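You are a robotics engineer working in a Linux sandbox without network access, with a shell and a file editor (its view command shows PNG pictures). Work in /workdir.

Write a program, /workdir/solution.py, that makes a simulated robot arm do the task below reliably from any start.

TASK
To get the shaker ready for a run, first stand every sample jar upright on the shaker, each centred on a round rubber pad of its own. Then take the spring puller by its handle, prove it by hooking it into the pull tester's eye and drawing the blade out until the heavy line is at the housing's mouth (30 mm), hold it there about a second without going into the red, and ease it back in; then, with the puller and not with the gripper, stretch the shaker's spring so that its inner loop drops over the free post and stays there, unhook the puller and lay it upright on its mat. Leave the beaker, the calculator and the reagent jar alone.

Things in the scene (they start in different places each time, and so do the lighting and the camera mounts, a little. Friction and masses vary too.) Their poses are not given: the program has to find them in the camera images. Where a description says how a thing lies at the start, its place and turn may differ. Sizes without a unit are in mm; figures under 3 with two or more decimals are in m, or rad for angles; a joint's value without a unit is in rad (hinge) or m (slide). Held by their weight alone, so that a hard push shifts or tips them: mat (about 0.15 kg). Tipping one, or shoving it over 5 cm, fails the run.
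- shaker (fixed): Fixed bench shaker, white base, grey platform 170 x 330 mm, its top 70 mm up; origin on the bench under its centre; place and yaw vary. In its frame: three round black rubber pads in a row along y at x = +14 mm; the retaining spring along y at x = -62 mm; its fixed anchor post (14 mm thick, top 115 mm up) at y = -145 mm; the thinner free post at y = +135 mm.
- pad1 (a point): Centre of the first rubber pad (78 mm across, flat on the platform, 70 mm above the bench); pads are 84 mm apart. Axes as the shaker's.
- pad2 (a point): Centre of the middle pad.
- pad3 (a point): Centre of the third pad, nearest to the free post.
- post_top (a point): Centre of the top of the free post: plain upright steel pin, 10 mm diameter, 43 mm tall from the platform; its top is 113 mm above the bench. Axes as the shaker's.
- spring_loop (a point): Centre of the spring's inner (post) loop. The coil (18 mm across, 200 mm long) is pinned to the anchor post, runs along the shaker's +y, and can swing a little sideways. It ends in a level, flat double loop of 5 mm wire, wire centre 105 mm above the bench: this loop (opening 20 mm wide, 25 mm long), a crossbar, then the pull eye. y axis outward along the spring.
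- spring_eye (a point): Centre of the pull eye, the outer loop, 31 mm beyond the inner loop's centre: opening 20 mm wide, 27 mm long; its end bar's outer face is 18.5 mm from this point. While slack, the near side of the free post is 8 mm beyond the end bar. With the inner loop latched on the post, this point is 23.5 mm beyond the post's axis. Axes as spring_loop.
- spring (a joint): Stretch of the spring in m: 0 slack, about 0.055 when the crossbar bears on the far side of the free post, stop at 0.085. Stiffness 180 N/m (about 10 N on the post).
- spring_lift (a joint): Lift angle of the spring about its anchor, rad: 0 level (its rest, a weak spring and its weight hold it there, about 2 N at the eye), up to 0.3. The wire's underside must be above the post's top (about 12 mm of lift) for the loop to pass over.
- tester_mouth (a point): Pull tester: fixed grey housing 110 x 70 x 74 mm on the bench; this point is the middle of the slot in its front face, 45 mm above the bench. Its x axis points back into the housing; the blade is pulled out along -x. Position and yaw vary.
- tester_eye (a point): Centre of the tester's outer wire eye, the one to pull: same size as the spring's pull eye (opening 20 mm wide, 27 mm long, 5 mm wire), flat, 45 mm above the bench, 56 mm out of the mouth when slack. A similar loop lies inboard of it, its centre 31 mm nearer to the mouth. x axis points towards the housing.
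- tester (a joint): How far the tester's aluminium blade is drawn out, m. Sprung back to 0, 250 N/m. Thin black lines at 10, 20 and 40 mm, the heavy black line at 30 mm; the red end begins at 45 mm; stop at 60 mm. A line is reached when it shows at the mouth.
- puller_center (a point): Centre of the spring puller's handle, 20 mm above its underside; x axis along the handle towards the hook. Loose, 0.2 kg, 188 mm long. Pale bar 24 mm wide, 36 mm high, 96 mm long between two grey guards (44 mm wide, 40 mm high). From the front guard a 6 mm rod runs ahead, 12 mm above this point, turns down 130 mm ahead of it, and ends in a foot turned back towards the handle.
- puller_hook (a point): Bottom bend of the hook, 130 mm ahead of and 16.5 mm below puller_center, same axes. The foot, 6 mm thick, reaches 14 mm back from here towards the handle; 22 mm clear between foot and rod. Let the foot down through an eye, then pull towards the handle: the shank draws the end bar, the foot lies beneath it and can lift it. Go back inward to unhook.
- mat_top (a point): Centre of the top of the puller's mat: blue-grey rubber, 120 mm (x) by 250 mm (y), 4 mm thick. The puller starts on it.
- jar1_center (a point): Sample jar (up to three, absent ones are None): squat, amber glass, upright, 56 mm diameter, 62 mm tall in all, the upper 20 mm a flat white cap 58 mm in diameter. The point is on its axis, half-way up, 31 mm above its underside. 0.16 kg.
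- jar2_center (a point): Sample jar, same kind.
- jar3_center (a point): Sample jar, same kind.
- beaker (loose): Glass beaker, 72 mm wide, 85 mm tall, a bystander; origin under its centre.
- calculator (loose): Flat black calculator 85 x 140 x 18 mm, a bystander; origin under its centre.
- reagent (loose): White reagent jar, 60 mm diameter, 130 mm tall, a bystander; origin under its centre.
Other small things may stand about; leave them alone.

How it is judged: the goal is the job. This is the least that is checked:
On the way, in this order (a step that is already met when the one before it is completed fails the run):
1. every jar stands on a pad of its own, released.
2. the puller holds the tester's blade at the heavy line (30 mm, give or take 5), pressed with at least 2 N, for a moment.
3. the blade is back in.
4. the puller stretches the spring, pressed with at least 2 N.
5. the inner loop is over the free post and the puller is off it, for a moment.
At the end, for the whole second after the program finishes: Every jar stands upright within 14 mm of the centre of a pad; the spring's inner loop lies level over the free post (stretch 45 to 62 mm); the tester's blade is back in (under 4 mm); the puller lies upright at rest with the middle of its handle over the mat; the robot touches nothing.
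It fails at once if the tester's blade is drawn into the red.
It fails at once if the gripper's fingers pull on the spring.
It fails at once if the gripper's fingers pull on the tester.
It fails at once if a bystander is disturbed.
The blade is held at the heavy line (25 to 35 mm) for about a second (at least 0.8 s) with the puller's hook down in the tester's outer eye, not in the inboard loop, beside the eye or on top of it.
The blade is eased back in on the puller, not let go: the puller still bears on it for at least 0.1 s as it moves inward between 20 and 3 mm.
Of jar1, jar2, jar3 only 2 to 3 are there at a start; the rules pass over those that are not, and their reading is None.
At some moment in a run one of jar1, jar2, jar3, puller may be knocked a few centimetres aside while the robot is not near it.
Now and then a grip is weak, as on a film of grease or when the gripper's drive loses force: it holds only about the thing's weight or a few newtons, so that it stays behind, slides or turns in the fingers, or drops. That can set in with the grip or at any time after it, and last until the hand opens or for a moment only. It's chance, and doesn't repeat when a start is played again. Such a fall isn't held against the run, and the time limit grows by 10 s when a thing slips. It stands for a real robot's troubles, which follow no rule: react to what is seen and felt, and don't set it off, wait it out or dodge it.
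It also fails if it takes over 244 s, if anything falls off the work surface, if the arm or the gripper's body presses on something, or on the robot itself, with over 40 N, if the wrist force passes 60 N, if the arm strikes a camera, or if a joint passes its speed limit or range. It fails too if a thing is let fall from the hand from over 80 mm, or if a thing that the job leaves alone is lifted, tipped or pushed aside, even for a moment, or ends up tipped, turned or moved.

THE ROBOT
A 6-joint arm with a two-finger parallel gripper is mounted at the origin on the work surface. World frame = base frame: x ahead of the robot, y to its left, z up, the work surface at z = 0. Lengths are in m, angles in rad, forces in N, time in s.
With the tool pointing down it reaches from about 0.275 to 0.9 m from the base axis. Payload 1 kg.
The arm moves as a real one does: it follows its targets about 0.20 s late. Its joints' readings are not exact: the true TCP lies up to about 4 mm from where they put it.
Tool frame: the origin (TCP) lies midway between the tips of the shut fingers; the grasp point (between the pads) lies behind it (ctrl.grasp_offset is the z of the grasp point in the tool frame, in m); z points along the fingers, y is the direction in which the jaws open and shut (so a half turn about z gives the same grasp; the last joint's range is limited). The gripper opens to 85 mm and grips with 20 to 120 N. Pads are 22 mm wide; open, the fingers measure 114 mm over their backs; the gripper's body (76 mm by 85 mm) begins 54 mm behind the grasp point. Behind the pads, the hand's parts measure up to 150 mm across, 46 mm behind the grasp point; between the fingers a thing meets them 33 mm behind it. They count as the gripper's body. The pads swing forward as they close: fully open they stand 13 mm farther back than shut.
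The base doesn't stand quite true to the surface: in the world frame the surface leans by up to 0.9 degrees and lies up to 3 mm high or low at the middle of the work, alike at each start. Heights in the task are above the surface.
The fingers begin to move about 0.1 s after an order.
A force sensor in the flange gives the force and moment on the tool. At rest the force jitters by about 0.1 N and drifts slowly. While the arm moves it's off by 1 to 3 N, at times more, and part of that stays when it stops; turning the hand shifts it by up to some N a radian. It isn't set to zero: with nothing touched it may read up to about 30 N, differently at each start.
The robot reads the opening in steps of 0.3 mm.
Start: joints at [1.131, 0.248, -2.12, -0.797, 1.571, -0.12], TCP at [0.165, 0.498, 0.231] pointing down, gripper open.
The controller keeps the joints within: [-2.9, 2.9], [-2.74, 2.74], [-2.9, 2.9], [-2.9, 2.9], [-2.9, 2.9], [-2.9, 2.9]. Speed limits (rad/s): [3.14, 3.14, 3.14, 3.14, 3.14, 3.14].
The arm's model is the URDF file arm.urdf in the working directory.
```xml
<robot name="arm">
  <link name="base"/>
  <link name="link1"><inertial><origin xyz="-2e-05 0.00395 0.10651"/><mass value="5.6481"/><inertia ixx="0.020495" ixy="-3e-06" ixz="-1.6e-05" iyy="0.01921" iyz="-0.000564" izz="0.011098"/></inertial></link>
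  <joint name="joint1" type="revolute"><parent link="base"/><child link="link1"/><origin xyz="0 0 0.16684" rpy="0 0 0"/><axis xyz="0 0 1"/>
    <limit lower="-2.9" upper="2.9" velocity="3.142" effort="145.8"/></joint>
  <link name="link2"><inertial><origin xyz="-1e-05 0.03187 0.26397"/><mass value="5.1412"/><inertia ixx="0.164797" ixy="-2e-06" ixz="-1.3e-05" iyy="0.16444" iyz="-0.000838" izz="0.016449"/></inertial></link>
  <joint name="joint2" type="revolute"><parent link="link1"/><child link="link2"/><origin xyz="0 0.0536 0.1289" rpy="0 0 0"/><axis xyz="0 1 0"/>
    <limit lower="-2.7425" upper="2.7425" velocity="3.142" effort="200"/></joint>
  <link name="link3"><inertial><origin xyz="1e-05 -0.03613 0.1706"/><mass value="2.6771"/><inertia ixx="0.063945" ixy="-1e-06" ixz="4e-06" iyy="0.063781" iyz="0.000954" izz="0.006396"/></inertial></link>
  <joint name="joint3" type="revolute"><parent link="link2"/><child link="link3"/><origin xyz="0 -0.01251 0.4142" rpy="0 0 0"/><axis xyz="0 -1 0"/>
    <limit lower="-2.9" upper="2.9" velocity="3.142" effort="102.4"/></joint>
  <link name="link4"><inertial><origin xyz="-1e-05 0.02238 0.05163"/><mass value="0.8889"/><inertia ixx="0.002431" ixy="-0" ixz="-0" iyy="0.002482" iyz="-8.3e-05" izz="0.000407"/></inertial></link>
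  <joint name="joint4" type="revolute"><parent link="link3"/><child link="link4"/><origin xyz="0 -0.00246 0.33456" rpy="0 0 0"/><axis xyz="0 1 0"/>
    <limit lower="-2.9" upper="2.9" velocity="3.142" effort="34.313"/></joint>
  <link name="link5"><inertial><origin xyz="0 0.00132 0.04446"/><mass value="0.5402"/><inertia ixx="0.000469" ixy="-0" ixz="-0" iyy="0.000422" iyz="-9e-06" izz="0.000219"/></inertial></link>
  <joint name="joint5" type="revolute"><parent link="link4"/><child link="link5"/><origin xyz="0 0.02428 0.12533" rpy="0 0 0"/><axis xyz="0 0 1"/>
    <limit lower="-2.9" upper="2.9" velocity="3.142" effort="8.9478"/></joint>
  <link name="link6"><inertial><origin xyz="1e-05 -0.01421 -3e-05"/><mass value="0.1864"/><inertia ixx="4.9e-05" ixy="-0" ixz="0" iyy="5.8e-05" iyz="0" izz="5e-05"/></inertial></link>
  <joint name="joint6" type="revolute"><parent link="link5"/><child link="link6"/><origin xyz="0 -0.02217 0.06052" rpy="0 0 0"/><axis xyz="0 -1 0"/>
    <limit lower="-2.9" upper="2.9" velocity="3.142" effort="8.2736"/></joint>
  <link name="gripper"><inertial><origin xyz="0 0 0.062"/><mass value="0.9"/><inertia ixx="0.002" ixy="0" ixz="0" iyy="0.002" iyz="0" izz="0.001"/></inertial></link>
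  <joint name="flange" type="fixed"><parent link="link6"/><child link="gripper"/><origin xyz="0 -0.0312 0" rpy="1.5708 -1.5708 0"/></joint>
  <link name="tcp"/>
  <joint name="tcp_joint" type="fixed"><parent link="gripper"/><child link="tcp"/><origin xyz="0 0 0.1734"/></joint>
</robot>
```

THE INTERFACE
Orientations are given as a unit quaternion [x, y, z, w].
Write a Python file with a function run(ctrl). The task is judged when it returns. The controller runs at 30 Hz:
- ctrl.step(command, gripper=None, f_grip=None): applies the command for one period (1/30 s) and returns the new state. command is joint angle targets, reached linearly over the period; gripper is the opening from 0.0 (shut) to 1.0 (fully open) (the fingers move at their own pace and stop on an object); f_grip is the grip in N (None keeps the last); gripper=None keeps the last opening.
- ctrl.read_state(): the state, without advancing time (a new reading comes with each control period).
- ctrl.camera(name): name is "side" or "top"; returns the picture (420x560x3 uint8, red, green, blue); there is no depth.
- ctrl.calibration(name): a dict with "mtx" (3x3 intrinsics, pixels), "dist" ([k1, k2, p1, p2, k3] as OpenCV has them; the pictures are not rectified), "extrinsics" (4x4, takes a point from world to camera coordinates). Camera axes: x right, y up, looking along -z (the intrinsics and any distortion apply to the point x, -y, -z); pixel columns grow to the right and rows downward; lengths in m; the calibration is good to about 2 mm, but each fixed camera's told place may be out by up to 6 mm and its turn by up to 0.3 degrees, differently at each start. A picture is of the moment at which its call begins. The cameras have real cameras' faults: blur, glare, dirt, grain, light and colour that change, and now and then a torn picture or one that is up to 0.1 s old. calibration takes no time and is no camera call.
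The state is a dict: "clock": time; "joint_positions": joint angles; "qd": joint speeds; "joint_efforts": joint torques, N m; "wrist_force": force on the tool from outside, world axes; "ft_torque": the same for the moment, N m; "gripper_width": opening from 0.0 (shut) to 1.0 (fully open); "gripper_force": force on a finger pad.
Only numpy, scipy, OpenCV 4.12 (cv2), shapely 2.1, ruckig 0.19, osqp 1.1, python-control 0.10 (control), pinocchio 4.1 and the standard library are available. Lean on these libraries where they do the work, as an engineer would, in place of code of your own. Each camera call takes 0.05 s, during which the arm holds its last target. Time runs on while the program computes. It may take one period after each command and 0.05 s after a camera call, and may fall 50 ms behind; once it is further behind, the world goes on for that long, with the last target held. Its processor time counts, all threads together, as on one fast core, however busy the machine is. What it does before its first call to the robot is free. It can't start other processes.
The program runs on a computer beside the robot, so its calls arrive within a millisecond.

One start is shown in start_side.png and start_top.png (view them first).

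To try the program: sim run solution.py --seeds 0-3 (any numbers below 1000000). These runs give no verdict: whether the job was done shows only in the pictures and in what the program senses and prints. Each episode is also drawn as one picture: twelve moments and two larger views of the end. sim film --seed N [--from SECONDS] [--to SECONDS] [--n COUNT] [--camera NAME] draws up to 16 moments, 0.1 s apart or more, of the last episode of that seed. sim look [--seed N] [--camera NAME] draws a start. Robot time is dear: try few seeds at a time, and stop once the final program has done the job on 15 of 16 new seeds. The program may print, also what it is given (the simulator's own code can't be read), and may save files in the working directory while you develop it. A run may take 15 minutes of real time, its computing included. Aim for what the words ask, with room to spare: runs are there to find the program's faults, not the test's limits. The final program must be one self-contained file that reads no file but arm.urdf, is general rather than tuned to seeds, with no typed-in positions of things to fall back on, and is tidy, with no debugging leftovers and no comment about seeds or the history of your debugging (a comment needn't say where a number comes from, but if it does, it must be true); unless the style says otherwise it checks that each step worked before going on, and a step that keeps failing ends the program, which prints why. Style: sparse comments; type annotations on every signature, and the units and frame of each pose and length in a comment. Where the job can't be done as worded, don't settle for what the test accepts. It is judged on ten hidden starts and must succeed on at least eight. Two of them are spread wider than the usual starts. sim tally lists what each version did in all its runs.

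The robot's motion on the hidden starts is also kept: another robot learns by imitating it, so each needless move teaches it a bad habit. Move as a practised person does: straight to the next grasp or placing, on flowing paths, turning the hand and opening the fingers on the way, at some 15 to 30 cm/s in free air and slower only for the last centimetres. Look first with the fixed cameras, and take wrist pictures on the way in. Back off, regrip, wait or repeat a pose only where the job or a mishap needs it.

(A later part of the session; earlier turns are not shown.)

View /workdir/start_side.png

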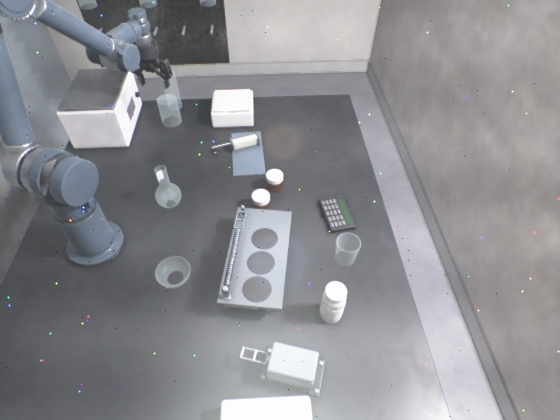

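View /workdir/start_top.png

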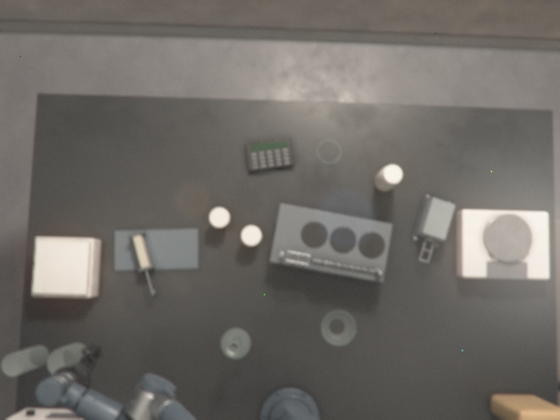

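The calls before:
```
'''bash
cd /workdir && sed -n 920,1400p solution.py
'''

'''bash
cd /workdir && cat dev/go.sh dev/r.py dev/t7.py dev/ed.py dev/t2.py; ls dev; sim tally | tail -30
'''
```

```text
                                      (JAR_SHALLOW_TCP_Z, 0.075, 0.006), (JAR_SHALLOW_TCP_Z, 0.069, 0.008)):
            poses = np.array([[*jar.pose[:2], jar.pose[2] + height, pad_yaw + turn] for turn in turns])
            room = clearance(poses, hand_body(opening), self.obstacles(jar))
            merit = room.clip(max=0.014) - 0.003 * np.abs(turns) - cost
            options.append((merit.max(), poses[merit.argmax()], opening))
        return max(options, key=lambda option: option[0])

    def free_pad(self, jar: Thing) -> Array | None:
        """The nearest free pad for a jar on the shaker; else one that leaves the nearer pads for later jars."""
        free = sorted((pad for pad in self.pads if all(j is jar or apart(j.pose, pad) > 0.066 for j in self.jars)),
                      key=lambda pad: apart(pad, jar.pose))
        if not free:
            return None
        to_come = sum(j.pose[2] == 0 for j in self.jars) if jar.pose[2] == 0 else 1
        return free[min(to_come, len(free)) - 1]

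    def seat_jars(self) -> None:
        for _ in range(14):
            waiting = [j for j in self.jars if not self.is_seated(j)]
            if not waiting:
                return
            fallen = next((j for j in waiting if j.shape is LYING_JAR), None)
            if fallen:
                self.stand_up(fallen)
                continue
            hand = self.arm.end()
            # The jaws open across the row of pads, where there is room for the fingers.
            pad_yaw = min((wrap(self.shaker[3] + side * np.pi / 2) for side in (-1, 1)),
                          key=lambda yaw: abs(yaw - hand[3]) + 10 * max(0.0, abs(yaw) - 2.2))
            options = [(j, *self.jar_grasp(j, pad_yaw)) for j in waiting if self.free_pad(j) is not None]
            if not options:
                raise Failure("no pad is free")
            jar, _, grasp, opening = max(options, key=lambda o: o[0].pose[2] + o[1] - 0.02 * apart(o[2], hand))
            if self.reach_for(jar, grasp, opening):
                self.move_jar(jar, pad_yaw)
        raise Failure("the jars will not stay on their pads")

    def check_pads(self, jar: Thing) -> None:
        """Make sure of the seated jars before bringing another one to them."""
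        if not self.stay_seated([j for j in self.jars if j is not jar and self.is_seated(j)]):
            self.eyes.side.snap()
            self.review(hidden=jar)

    def move_jar(self, jar: Thing, yaw: float) -> None:
        arm, height = self.arm, self.arm.end()[2] - jar.pose[2]
        holding = arm.close(JAR_GRIP, 0.057, lambda: self.check_pads(jar))
        pad, source = self.free_pad(jar), arm.end()
        if not holding or pad is None:
            self.back_off(jar)
            return
        goal = np.r_[pad + height * UP, yaw]
        self.hop(goal + (0, 0, 0.004, 0), jar)
        depth, speed = 0.014, 0.012
        while True:
            try:
                self.touch_down(depth, speed)
                break
            except Slip as slip:
                print(f"jar slipped: {slip}")
                near_source = apart(arm.target, source) < 0.02 < apart(source, goal)
                if arm.held_width is None:
                    arm.brake()
                    jar.lose(jar.pose if near_source else np.r_[arm.pose()[:2], self.ground(arm.pose()), 0])
                    self.back_off(jar)
                    return
                # The jar may hang lower by now, so feel for the ground from higher up.
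                if near_source:
                    arm.halt()
                    goal = source
                    arm.move((goal - arm.end())[:3] * (1, 1, 0), 0.1)
                    arm.move(UP * min(0.0, goal[2] + 0.03 - arm.end()[2]), 0.15, overlap=0.2)
                else:
                    low = (arm.target[2] + arm.plan[:, 2].cumsum() < goal[2] + 0.03) & ~arm.plan[:, :2].any(1)
                    arm.plan = arm.plan[~low]
                depth, speed = arm.end()[2] - goal[2] + 0.010, 0.022
        hand = arm.pose()
        arm.open(0.075)
        arm.tick()
        self.eyes.snap()
        if goal is not source:
            jar.lose(np.r_[hand[:2], self.ground(hand), 0])
            jar.placed = None if arm.suspect else hand - np.r_[arm.bias, 0]
        self.review(hidden=jar)
        arm.release(0.075)

    def standing_place(self, jar: Thing, sign: float) -> Array:
        """TCP pose, where a jar stood at the start, that has room for the hand to lean over away from the base."""
        along = np.arange(-0.05, 0.28, 0.04)
        body = np.c_[sign * along, 0 * along, np.where(along < 0.03, 0.06, 0.075), (0.4 * along - 0.04).clip(-0.02)]
        poses, costs = [], []
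        for spot in self.clear_spots + [np.mean(self.clear_spots, 0)]:
            for turn in (-1.3, -0.85, 0.85, 1.3) + ((0.0,) if sign > 0 else ()):
                away = np.arctan2(spot[1], spot[0]) + turn
                poses.append(np.r_[spot[:2], 0.04, wrist_yaw(spot, away + np.pi * (sign < 0))])
                wrist = np.linalg.norm((spot + 0.11 * heading(away))[:2])
                costs.append(0.004 * abs(turn) + 0.008 * (turn < 0) + max(0.0, wrist - 0.70))
        room = clearance(np.array(poses), body, self.obstacles(jar)).clip(max=0.03)
        return poses[np.argmax(room - costs)]

    def stand_up(self, jar: Thing) -> None:
        """Carry a fallen jar into the clear, lean it well past its tipping point, and let it rock onto its base."""
        arm, pose, lean = self.arm, jar.pose, np.radians(68)
        print("a jar lies on its side")
        options = []
        for quarter in range(4):
            across = quarter % 2 == 0
            tcp = pose[:3] + 0.012 * across * heading(pose[3]) + JAR_LYING_TCP_Z * UP
            grasp = np.r_[tcp, wrist_yaw(tcp, pose[3] + quarter * np.pi / 2)]
            room = min(clearance(grasp[None], hand_body(0.08), self.obstacles(jar))[0], 0.002)
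            short = abs(wrap(grasp[3] - pose[3] - quarter * np.pi / 2))
            options.append((room + 0.004 * across + 0.001 * (quarter == 2) - 0.1 * short, quarter, grasp))
        _, quarter, grasp = max(options, key=lambda option: option[0])
        if not self.reach_for(jar, grasp, 0.08):
            return
        if not arm.close(2 * JAR_GRIP, 0.060 if quarter % 2 else 0.057):
            self.back_off(jar)
            return
        # Taken by its ends, it can only be laid in the clear for a better grasp.
        sign = -1.0 if quarter == 0 else 1.0
        place = self.standing_place(jar, sign)
        try:
            self.hop(at_height(place, 0.03 if quarter % 2 else 0.10), jar, 0.135)
            arm.run()
            if quarter % 2 == 0:
                arm.lean(sign * lean)
                arm.move((0.060 - arm.end()[2]) * UP, 0.1)
            self.touch_down(0.03, 0.015)
        except Slip as slip:
            print(f"jar slipped: {slip}")
            arm.brake()
            if arm.held_width is not None:
                arm.move(UP * min(0.0, self.ground(arm.end()) + 0.08 - arm.end()[2]), 0.1)
                with suppress(Slip):
                    self.touch_down(0.07, 0.022)
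        jar.lose(np.r_[arm.pose()[:2], self.ground(arm.pose()), 0])
        arm.release(FULL_OPENING)
        if arm.tilt:
            arm.run(0.4)
            arm.move(0.05 * apply(frame((0, 0, 0, arm.end()[3])) @ pitched(arm.tilt), UP) + 0.02 * UP, 0.12)
            arm.move(0.06 * UP, 0.15, overlap=0.3)
            arm.run()
            arm.lean(0.0)
            arm.tilt = 0.0
        self.back_off(jar)

    # -------- puller

    def puller_grasp(self, eyes: Sequence[Array]) -> tuple[Array, float]:
        """TCP pose and opening: as deep as there is room for, and the way round that serves these eyes best."""
        pose = self.puller.pose
        ways = []
        for flip in (0.0, np.pi):
            grasp = frame((0, 0, PULLER_CENTRE_Z - PULLER_TCP_Z, flip))
            stops = [(np.zeros(3), pose[:3], pose[3])] + [(HOOK, eye_point(e, 0.02, 0), e[3]) for e in eyes]
            hands = [hand_pose(grasp, *stop) for stop in stops]
            short = np.array([abs(wrap(hand[3] + flip - stop[2])) for hand, stop in zip(hands, stops)])
            turning = np.abs(np.diff([self.arm.end()[3]] + [hand[3] for hand in hands])).sum()
            ways.append((turning + 100 * short.sum() + 100 * short[0], hands[0]))
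        deep = min(ways, key=lambda way: way[0])[1]
        options = []
        for higher, opening, cost in ((0, PULLER_OPENING, 0), (0, 0.042, 0.002), (0.008, 0.042, 0.004), (0.014, 0.040, 0.006)):
            goal = deep + (0, 0, higher, 0)
            room = clearance(goal[None], hand_body(opening), self.obstacles(self.puller))[0]
            options.append((min(room, 0.008) - cost, goal, opening))
        return max(options, key=lambda option: option[0])[1:]

    def take_puller(self, eyes: Sequence[Array], check_jars: bool) -> None:
        arm = self.arm
        for _ in range(8):
            if check_jars:
                self.seat_jars()
            if not self.reach_for(self.puller, *self.puller_grasp(eyes), check_jars):
                self.ensure_seen(self.jars if check_jars else [])
                continue
            arm.run(LAG / 2)
            hand = arm.pose()
            if not arm.close(PULLER_GRIP, 0.023):
                self.back_off(self.puller)
                continue
            along = (self.puller.pose - hand)[:3] @ heading(hand[3])
            flip = 0.0 if np.cos(hand[3] - self.puller.pose[3]) > 0 else np.pi
            self.grasp = frame((along, 0, self.puller.pose[2] - hand[2], flip))
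            self.eyes.snap()
            shift, support = fit([(c, ROD) for c in self.eyes.cameras],
                                 lambda v: arm.hand() @ frame((0, v[0], 0, 0)) @ self.grasp, [0.005])
            if support.max() > 0.6:
                arm.shift_bias(0.8 * shift[0] * heading(hand[3] + np.pi / 2))
            return
        raise Failure("cannot get hold of the puller")

    def hook(self) -> Array:
        return apply(self.arm.hand() @ self.sighted, HOOK)

    def outward(self, eye: Array) -> float:
        """How far the hook is outward of an eye's slack centre."""
        return (eye[:3] - self.hook()) @ heading(eye[3])

    def load(self, eye: Array) -> float:
        """Pitching moment on the wrist: positive when the hook is pulled inward or pushed up."""
        return (self.tare - self.arm.wrench(2))[3:] @ heading(eye[3] + np.pi / 2)

    def tension(self, eye: Array) -> float:
        """The inward pull on the hook, from both the force and the moment."""
        force = (self.arm.wrench(2) - self.tare)[:3]
        return (force @ heading(eye[3]) + (self.load(eye) - HOOK[0] * force[2]) / PULL_LEVER) / 2

    def aim(self, eye: Array, outward: float, up: float, left: float = 0.0) -> Array:
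        """The stroke from the plan's end that brings the hook to a point by the eye."""
        return eye_point(eye, outward, up, left) - apply(frame(self.arm.end()) @ self.sighted, HOOK)

    def sight_hook(self, spread: float) -> bool:
        """Measure where the hook is, known so far to `spread` along the pull; False if the cameras do not show it."""
        self.eyes.snap(2)
        hand = self.arm.hand()
        views = [(self.eyes.top, HELD_FROM_TOP), (self.eyes.side, HELD_FROM_SIDE)]

        def held(v: Array) -> Array:
            """Shifted (m, puller frame) and pitched."""
            return self.grasp @ frame((*v[:3], 0)) @ pitched(v[3])

        def best(sigma: Sequence[float], starts: Sequence[Sequence[float]]) -> tuple[Array, Array]:
            fits = [fit(views, lambda v: hand @ held(v), sigma, start=start) for start in starts]
            return max(fits, key=lambda f: f[1].mean() - 0.02 * abs(f[0][0]) / spread)

        x, support = best((spread, 0.004, 0.0016, 0.008), [(k * spread, 0, 0, 0) for k in range(-2, 3)])
        if support.mean() < 0.6:
            loose, askew = best((0.005, 0.003, 0.008, 0.1), [(0, 0, -0.008, 0), (0, 0, 0, 0.1), (0, 0, 0, 0.2)])
            if askew.mean() > max(0.6, support.mean() + 0.2) and apply(held(loose), HOOK)[2] < apply(self.grasp, HOOK)[2] - 0.009:
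                self.sighted = held(loose)
                raise Slip("it has turned in the fingers")
        self.sighted = held(x) if support.max() > 0.45 else self.grasp
        return support.max() > 0.45

    def hook_in(self, eye: Array, misses: int) -> None:
        """Let the foot down through an eye, trying beside the aim if it lands on the wire."""
        arm = self.arm
        # At the spring the post stands under the rod, and the tester has already shown how the puller is held.
        depth, spread = (HOOK_DEEP, 0.005) if eye is self.tester_eye else (HOOK_DOWN, 0.003)
        self.hop(hand_pose(self.grasp, HOOK, eye_point(eye, HOOK_FREE, HOOK_ABOVE), eye[3]), self.puller, 0.15)
        for attempt, (out, left) in enumerate(0.001 * np.array([(0, 0), (-5, 0), (5, 0), (0, 6), (0, -6), (-9, 0)])):
            arm.run(LAG + 0.05)
            if not attempt:
                self.sight_hook(spread)
                # A knocked jar can have pushed the spring aside.
                (_, aside), support = self.eyes.drawn(eye, 0.0)
                self.swing = aside if support > 0.65 and abs(aside) > 0.003 else 0.0
                sighted = self.sighted
            self.tare = arm.wrench(5)
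            self.sighted = sighted @ frame((out + 0.004 * misses, -left, 0, 0))
            stroke_in = self.aim(eye, HOOK_FREE, depth, self.swing)
            arm.move(stroke_in * (1, 1, 0), 0.05)
            arm.steer(stroke_in * UP, 0.035)
            self.hooked = True
            if not arm.run(LAG / 2, lambda: self.load(eye) > 0.3):
                return
            arm.halt()
            if self.hook()[2] < eye[2] - 0.004:
                self.sighted = frame((0, 0, -0.003, 0)) @ self.sighted
                arm.move(0.003 * UP, 0.03)
                return
            print("the hook landed on the wire")
            self.hooked = False
            arm.move(self.aim(eye, 0, HOOK_ABOVE - 0.005) * UP, 0.1)
        raise Slip("the hook will not go into the eye")

    def draw_to(self, eye: Array, outward: float, speed: float, overlap: float = 0.0) -> None:
        inward = heading(eye[3])
        self.arm.move(self.aim(eye, outward, 0) @ inward * inward, speed, overlap)

    def lift_out(self, eye: Array) -> None:
        """Raise the hook out of an eye, going further in if the foot catches the end bar."""
        arm = self.arm
        for _ in range(5):
            low, sideways = arm.end()[2], len(arm.plan)
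            arm.move(0.026 * UP, 0.045, overlap=0.1)
            rising = len(arm.plan) - sideways
            arm.run(until=lambda: len(arm.plan) <= rising - 3)
            arm.run(LAG, lambda: self.load(eye) < -0.19 or arm.pose()[2] > low + 0.013)
            if self.load(eye) >= -0.19:
                self.hooked = False
                return
            print("the foot caught on the way out")
            arm.halt()
            arm.move((low - 0.001 - arm.end()[2]) * UP, 0.05)
            arm.move(0.005 * heading(eye[3]), 0.03)
        raise Failure("cannot unhook the puller")

    def let_back(self, eye: Array) -> None:
        """After a mishap: give way until the pull is gone, then unhook."""
        arm, inward = self.arm, heading(eye[3])
        arm.halt()
        arm.run(LAG)
        if self.tension(eye) > 0.8:
            self.draw_to(eye, HOOK_FREE, 0.03)
            arm.run(LAG, lambda: self.tension(eye) < 0.6)
            arm.halt()
        room = min(self.aim(eye, HOOK_FREE, 0) @ inward, HOOK_BEARING - HOOK_FREE)
        if self.hook()[2] > eye[2] and room > 0.005:
            # Take the foot back from over the post before lowering the spring.
            arm.move(0.004 * inward, 0.03)
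            room -= 0.004
        if room > 0.002:
            arm.move(self.aim(eye, 0, HOOK_DOWN) * UP, 0.04)
            arm.move(room * inward, 0.03)
        if arm.run(LAG, lambda: self.tension(eye) < -3.0):
            arm.halt()
            arm.move(-0.004 * inward, 0.03)
        self.lift_out(eye)

    def prove(self) -> None:
        """Draw the tester's blade to the heavy line, hold it, and ease it back."""
        arm, eye = self.arm, self.tester_eye
        inward = heading(eye[3])
        self.draw_to(eye, HOOK_BEARING + HEAVY_LINE * (1 + TESTER_RATE * ARM_GIVE), 0.05)
        onsets = []

        def felt_enough() -> bool:
            if self.tension(eye) > 1.0 and self.outward(eye) > 0:
                onsets.append(self.outward(eye) - (self.tension(eye) - TESTER_DRAG) / TESTER_RATE)
            return len(onsets) > 4 or self.outward(eye) > HOOK_BEARING + 0.02

        arm.run(until=felt_enough)
        if len(onsets) < 3:
            raise Slip("the hook does not draw the blade")
        bearing = HOOK_BEARING + np.clip(0.7 * (np.median(onsets) - HOOK_BEARING), -0.007, 0.004)
        arm.steer((HOOK_BEARING - bearing) * inward, 0.03)
        for _ in range(4):
            arm.run(LAG)
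            felt = self.outward(eye) - bearing
            if self.tension(eye) < 0.6 * felt * TESTER_RATE:
                raise Slip("it slid while drawing the blade")
            self.eyes.snap()
            (seen, _), support = self.eyes.drawn(eye, felt)
            blade = seen if support > 0.55 else felt
            if abs(blade - HEAVY_LINE) < 0.0025:
                break
            arm.move((blade - HEAVY_LINE) * (1 + TESTER_RATE * ARM_GIVE) * inward, 0.03)
        else:
            raise Slip("the blade does not come to the heavy line")
        holding = self.tension(eye)
        if arm.run(1.0, lambda: self.tension(eye) < holding - 2.0):
            raise Slip("it slid while holding the blade")
        bearing = self.outward(eye) - blade
        self.draw_to(eye, bearing + HOOK_FREE - HOOK_BEARING, 0.05)
        if arm.run(until=lambda: self.tension(eye) < 1.0 and self.outward(eye) > bearing + 0.016):
            raise Slip("it slid while easing the blade back")
        self.lift_out(eye)
        # The hook's sideways offset is the cameras'; half of that along the pull is the handle's in the hand.
        along, left, _ = (np.linalg.inv(self.grasp) @ self.sighted)[:3, 3]
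        arm.shift_bias(0.8 * left * np.cross(UP, inward))
        self.grasp = self.grasp @ frame(((along + bearing - HOOK_BEARING) / 2, 0, 0, 0))

    def latch(self) -> None:
        """Lift the spring's end, draw its inner loop over the post, and let it settle there."""
        arm, eye = self.arm, self.spring_eye
        inward, bearing = heading(eye[3]), HOOK_BEARING
        self.spring_end = SPRING_EYE[1] + LATCHED_STRETCH + 0.02
        self.draw_to(eye, HOOK_UNDER, 0.05)
        arm.move(self.aim(eye, 0, HOOK_LIFTED) * UP, 0.07, overlap=0.1)
        if arm.run(until=lambda: self.tension(eye) > 3.0):
            # The foot has met the post, so the hook is further out than it seemed.
            bearing = self.outward(eye) - 0.002
            arm.steer(self.aim(eye, bearing - 0.004, 0) @ inward * inward, 0.05)
        for left in (0.0, 0.0, 0.004, -0.004):
            arm.move(self.aim(eye, 0, HOOK_LIFTED) * UP, 0.07)
            self.draw_to(eye, bearing + CLEAR_STRETCH * (1 + SPRING_RATE * ARM_GIVE), 0.07, overlap=0.1)
            arm.move(-self.swing * np.cross(UP, inward), 0.03, overlap=0.7)
            self.swing = 0.0
            if arm.run(LAG, lambda: self.tension(eye) < 0.8 * SPRING_RATE * (self.outward(eye) - bearing) - 2.5):
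                if self.outward(eye) - bearing < 0.03 and self.tension(eye) < 1.0 and abs(self.load(eye)) < 0.12:
                    raise Miss
                raise Slip("it slid while drawing the spring")
            felt = self.outward(eye) - bearing
            self.eyes.snap()
            (stretch, aside), support = self.eyes.drawn(eye, felt, self.hook()[2] + 0.0055 - eye[2])
            stretch, aside = ((stretch + felt) / 2, aside) if support > 0.55 else (felt, 0.0)
            bearing = self.outward(eye) - stretch
            arm.move((stretch - CLEAR_STRETCH) * inward + (left - aside) * np.cross(UP, inward), 0.04)
            arm.steer(self.aim(eye, 0, HOOK_DOWN) * UP, 0.05)
            arm.move((CLEAR_STRETCH - LATCHED_STRETCH + 0.02) * inward, 0.035, overlap=0.05)
            arm.run(LAG, lambda: self.tension(eye) < 2.0 or self.outward(eye) - bearing < LATCHED_STRETCH - 0.009)
            if self.tension(eye) < 5.0:
                if self.outward(eye) - bearing > LATCHED_STRETCH + 0.0065:
                    raise Slip("it slid while lowering the spring")
                self.latched = True
                free = self.outward(eye) + HOOK_FREE - HOOK_BEARING
                arm.steer(self.aim(eye, free, 0) @ inward * inward, 0.03)
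                self.lift_out(eye)
                return
            print("the loop did not drop over the post")
            arm.halt()
        raise Failure("the spring's loop will not drop over the post")

    def is_latched(self) -> bool:
        """As felt, unless the latest pictures plainly show otherwise."""
        latched, slack = (self.eyes.drawn(self.spring_eye, stretch)[1] for stretch in (LATCHED_STRETCH, 0.0))
        if abs(latched - slack) > 0.2 and max(latched, slack) > 0.65:
            self.latched = latched > slack
        return self.latched

    def lay_down(self, spot: Array, yaws: Sequence[float]) -> None:
        """Lay the puller with its centre at a spot, in the nearest of these headings that has room."""
        arm = self.arm
        poses = np.array([hand_pose(self.grasp, np.zeros(3), spot[:3], yaw) for yaw in yaws])
        body = np.vstack([hand_body(PULLER_RELEASE), puller_body(self.grasp)])
        room = clearance(poses, body, self.obstacles(self.puller)).clip(max=0.015)
        goal = poses[np.argmax(room - 0.003 * np.abs(poses[:, 3] - arm.end()[3]))]
        while True:
            # A slipped puller may hang askew; a light grip lets the ground level it.
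            high, speed = (0.040, 0.025) if arm.suspect else (0.005, 0.014)
            if apart(goal, arm.end()) < 0.012:
                high = min(high, arm.end()[2] - goal[2])
            try:
                far = apart(goal, arm.end()) > 0.12
                self.hop(goal + (0, 0, high, 0), self.puller, 0.15 if arm.suspect and far else 0.09 * far)
                if arm.suspect:
                    arm.run(until=lambda: len(arm.plan) < 8)
                    arm.grip = LIGHT_GRIP
                self.touch_down(high + 0.009, speed)
                break
            except Slip:
                if arm.held_width is None:
                    raise
                arm.brake()
        self.puller.lose(self.expected_rest())
        arm.release(PULLER_RELEASE)

    def expected_rest(self) -> Array:
        """Where the puller would lie if it left the hand now."""
        held = self.arm.hand() @ self.grasp
        rest = np.r_[held[:3, 3], np.arctan2(held[1, 0], held[0, 0])]
        return at_height(rest, PULLER_CENTRE_Z + (MAT_Z if apart(rest, self.mat_spot) < 0.08 else self.ground(rest)))

    def with_puller(self, eyes: Sequence[Array], step: Callable[[], None], done: Callable[[], bool]) -> None:
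        """Hook into the first eye and do a step there, taking the puller anew after each slip."""
        arm, eye, misses = self.arm, eyes[0], 0
        for attempt in range(7):
            if arm.held_width is None:
                self.take_puller(eyes, check_jars=eye is self.tester_eye and not attempt)
            source = self.expected_rest()
            self.sighted = self.grasp
            try:
                self.hook_in(eye, misses)
                step()
                return
            except Miss:
                print("the foot missed the end bar")
                arm.brake()
                self.hooked, misses = False, (misses + 1) % 3
                continue
            except Slip as slip:
                print(f"puller slipped: {slip}")
                arm.suspect, misses = True, 0
            self.recover_puller(eye, source)
            if done():
                return
        raise Failure("the puller keeps slipping or missing the eye")

    def lose_puller(self) -> None:
        self.hooked = False
        self.arm.brake()
        self.arm.open(PULLER_RELEASE)
        self.puller.lose(self.expected_rest())

    def recover_puller(self, eye: Array, source: Array) -> None:
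        """Put a slipping puller down nearby, or find a dropped one."""
        arm = self.arm
        try:
            if arm.held_width is None:
                raise Slip("it left the fingers")
            if self.hooked:
                self.let_back(eye)
            elif np.linalg.norm((self.expected_rest() - source)[:3]) < 0.01 and arm.pose()[2] < 0.04:
                arm.halt()
                self.lay_down(source, [source[3]])
                self.puller.pose, self.puller.seen = source, True
                return
            else:
                arm.brake()
            lane = np.r_[eye_point(self.tester_eye, HOOK[0] + 0.04, 0)[:2], PULLER_CENTRE_Z, self.tester_eye[3]]
            if apart(arm.end(), lane) < apart(arm.end(), self.mat_spot):
```

```text
cd /workdir; sim run ${2:-dev/r.py} --seeds $1 > dev/last.txt; cat dev/last.txt >> dev/all.txt
grep -v "drawn, pic\|printed:" dev/last.txt | sed 's/peaks (.*limit): //; s/ of it while the program computed//; s#log /workdir/data/##; s/^ *//' | awk '/^seed/{printf "\n"} {printf "%s | ", $0}'; echo; grep "drawn, pic" dev/last.txt | head -1
import sys; sys.path.insert(0,'/workdir/dev')
import wrap, numpy as np
import solution as S
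def mm(v): return (np.asarray(v)*1e3).round(1)
def trace(cls,name,show=None,quiet=False):
    f=getattr(cls,name)
    def g(self,*a,**k):
        L=wrap.CUR[0]
        L.mark(name)
        if not show and not quiet: print('%.1f %s'%(L.t,name))
        r=f(self,*a,**k)
        if show:
            m=show(self,r,*a)
            if m: print('%.0f %s'%(L.t,name[:6]),m)
        return r
    setattr(cls,name,g)
def sh(s,r,*a):
    wrap.CUR[0].extra.append(('hook',len(wrap.CUR[0].pics),s.arm.hand(),s.grasp.copy(),s.sighted.copy(),[c.matrix for c in s.eyes.cameras]))
    return '%s %s'%(r,mm(S.apply(np.linalg.inv(s.grasp)@s.sighted,S.HOOK)-S.HOOK))
trace(S.Job,'sight_hook',sh)
trace(S.Eyes,'drawn',lambda s,r,e,x,*a:'exp %.1f -> %s %.2f err %.1f'%(x*1e3,mm(r[0]),r[1],(J[0].outward(e)-r[0][0]-.0105)*1e3) if x not in(0,.023,.055) else ('aside %s %.2f'%(mm(r[0]),r[1]) if x==0 and r[1]>.6 and abs(r[0][1])>.0025 else None))
J=[]
for n in('back_off','let_back','recover_puller'): trace(S.Job,n)
for n in('move_jar','hook_in','prove','latch','lift_out','lay_down','review'): trace(S.Job,n,quiet=True)
trace(S.Job,'reach_for',lambda s,r,t,*a:None if r else 'stopped short %s'%mm(t.pose))
trace(S.Job,'take_puller',lambda s,r,*a:'bias %s yaw %.0f'%(mm(s.arm.bias),np.degrees(s.arm.target[3])))
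trace(S.Job,'survey',lambda s,r:J.append(s) or '%dj'%len(s.jars))
trace(S.Job,'finish',lambda s,r:'jars off %s puller off %s'%([float(mm(min(S.apart(j.pose,p) for p in s.pads))) for j in s.jars],mm(S.apart(s.puller.pose,s.mat_spot))))
def run(ctrl): wrap.start(ctrl,S)
_f=S.Eyes.follow
def fo(s,shape,pose,cam):
    r=_f(s,shape,pose,cam)
    if sys._getframe(1).f_code.co_name=='reach_for' and (r.support[0]<.65 or S.apart(r.pose,pose)>.004): print('%.1f glance %s %.2f %.0f'%(wrap.CUR[0].t,'jar' if shape.round else 'puller',r.support[0],S.apart(r.pose,pose)*1e3))
    return r
S.Eyes.follow=fo
import sys;sys.path[:0]=['dev','.'];sys.dont_write_bytecode=True
from h2 import *
class C:
    def __init__(s,i): s.d=pickle.load(open(f'data/s{i}.pkl','rb'));s.k=0
    def calibration(s,n): return s.d['cal'][n]
    def camera(s,n): s.k+=1; return s.d[n][s.k%6]
    def read_state(s): return dict(joint_positions=np.array([1.131, 0.248, -2.12, -0.797, 1.571, -0.12]),wrist_force=np.zeros(3),ft_torque=np.zeros(3),gripper_width=1)
T=[]
for i in range(24):
    J=Job(C(i));e=J.eyes;im=cv2.cvtColor(e.top.grey.clip(0,255).astype(np.uint8),cv2.COLOR_GRAY2BGR);o=[]
    for r,h,col in((.036,.085,(0,255,0)),(.028,.13,(0,0,255))):
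        R=disc((0,0,h),r,32,True);sh=Shape(R,R,R[:1,:3],True)
        for g in e.candidates(sh,0,10,J.shaker[:2],(.28,.36)):
            if J.platform.distance(shapely.Point(g[:2]))<.02 or min(apart(g,j.pose) for j in J.jars)<.06: continue
            x,s=fit([(k,R) for k in e.cameras],lambda v:frame(g+(*v,0,0)),(.005,.005),(3,2))
            if s.mean()>.33:
                u=e.top.project(g[:3]+(*x,h));cv2.circle(im,u.astype(int),int(r*380),col,1);cv2.putText(im,'%d'%(s.mean()*100),u.astype(int)+(10,-8 if h>.1 else 16),0,.4,col)
    T.append(im[100:310,220:480])
cv2.imwrite('pics/z.png',np.vstack([np.hstack(T[k:k+6]) for k in range(0,24,6)]))
d=load(25095118);i=np.argmax(np.abs(np.diff(d['F'][:,2])));print(d['t'][i],d['p'][i],[(m[0],round(d['t'][m[1]-1],1)) for m in d['marks'] if abs(m[1]-i)<100])
s=open('/workdir/solution.py').read()
def rep(a,b,n=1):
    global s
    assert s.count(a)==n,(a,s.count(a)); s=s.replace(a,b)
def between(a,b,new):
    global s
    assert s.count(a)==1,a
    i=s.index(a);j=s.index(b,i);s=s[:i]+new+s[j:]
def save(): open('/workdir/solution.py','w').write(s)
import sys;sys.path[:0]=['dev','.']
sys.dont_write_bytecode=True
from solution import *
import pickle,time
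np.set_printoptions(precision=2,suppress=True,linewidth=200)
cv2.setNumThreads(1)
class C:
    def __init__(s,i): s.d=pickle.load(open(f'data/s{i}.pkl','rb'));s.k=0
    def calibration(s,n): return s.d['cal'][n]
    def camera(s,n): s.k+=1; return s.d[n][s.k%6]
    def read_state(s): return dict(joint_positions=np.array([1.131, 0.248, -2.12, -0.797, 1.571, -0.12]),wrist_force=np.zeros(3),ft_torque=np.zeros(3),gripper_width=1)
for i in range(24):
    t=time.time();J=Job(C(i));t=time.time()-t;e=J.eyes;t1=time.time();J.review();t1=time.time()-t1
    o=[]
    for j in J.jars+[J.puller]:
        a,b=[e.refine(j.shape,j.pose,[c]) for c in e.cameras];o.append('%.2f/%.2f%s'%(a.support[0],b.support[0],((b.pose-a.pose)[:2]*1e3).round()))
    g=J.puller_grasp([J.tester_eye,J.spring_eye])[0]
    print(i,'%.2f %.3f'%(t,t1),len(J.jars),*o,J.puller.seen,J.is_latched(),'%.0f'%np.degrees(g[3]),[round(J.jar_grasp(j,J.shaker[3]+1.57)[0]*1e3) for j in J.jars],e.drawn(J.spring_eye,0)[0]*1e3)
all.txt
cap.py
ed.py
go.sh
h.py
h2.py
h3.py
hp.py
i1.py
i2.py
inj.py
k.py
last.txt
lg.py
m.py
mk.py
p1.py
r.py
r1.py
t.py
t2.py
t3.py
t4.py
t5.py
t6.py
t7.py
v.py
vis0.py
vis1.py
vis2.py
wk.py
wrap.py
z.py
version 1, dev/cap.py: 1 runs, on seeds 0; peak wrist force 0 N, highest fall 0 mm, largest shift of a thing to be left alone 0 mm
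version 2, dev/cap.py: 23 runs, on seeds 1-23; peak wrist force 0 N, highest fall 0 mm, largest shift of a thing to be left alone 0 mm
version 3, dev/r1.py: 8 runs, on seeds 0-3; peak wrist force 136 N, highest fall 1 mm, largest shift of a thing to be left alone 0 mm
version 4, dev/r.py: 4 runs, on seeds 0-3; peak wrist force 48 N, highest fall 0 mm, largest shift of a thing to be left alone 0 mm
version 5, dev/r.py: 8 runs, on seeds 0-1,4-9; peak wrist force 17 N, highest fall 1 mm, largest shift of a thing to be left alone 0 mm
version 6, dev/r.py: 16 runs, on seeds 9-20; peak wrist force 22 N, highest fall 22 mm, largest shift of a thing to be left alone 0 mm
version 7, dev/r.py: 20 runs, on seeds 21-36; peak wrist force 54 N, highest fall 1 mm, largest shift of a thing to be left alone 0 mm
version 8, dev/i1.py: 4 runs, on seeds 40-41; peak wrist force 60 N, highest fall 0 mm, largest shift of a thing to be left alone 0 mm
version 9, dev/i2.py: 4 runs, on seeds 42-45; peak wrist force 67 N, highest fall 122 mm, largest shift of a thing to be left alone 4 mm
version 10, dev/i2.py: 3 runs, on seeds 42,46-47; peak wrist force 36 N, highest fall 32 mm, largest shift of a thing to be left alone 3 mm
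The program as it stands hasn't run.
```

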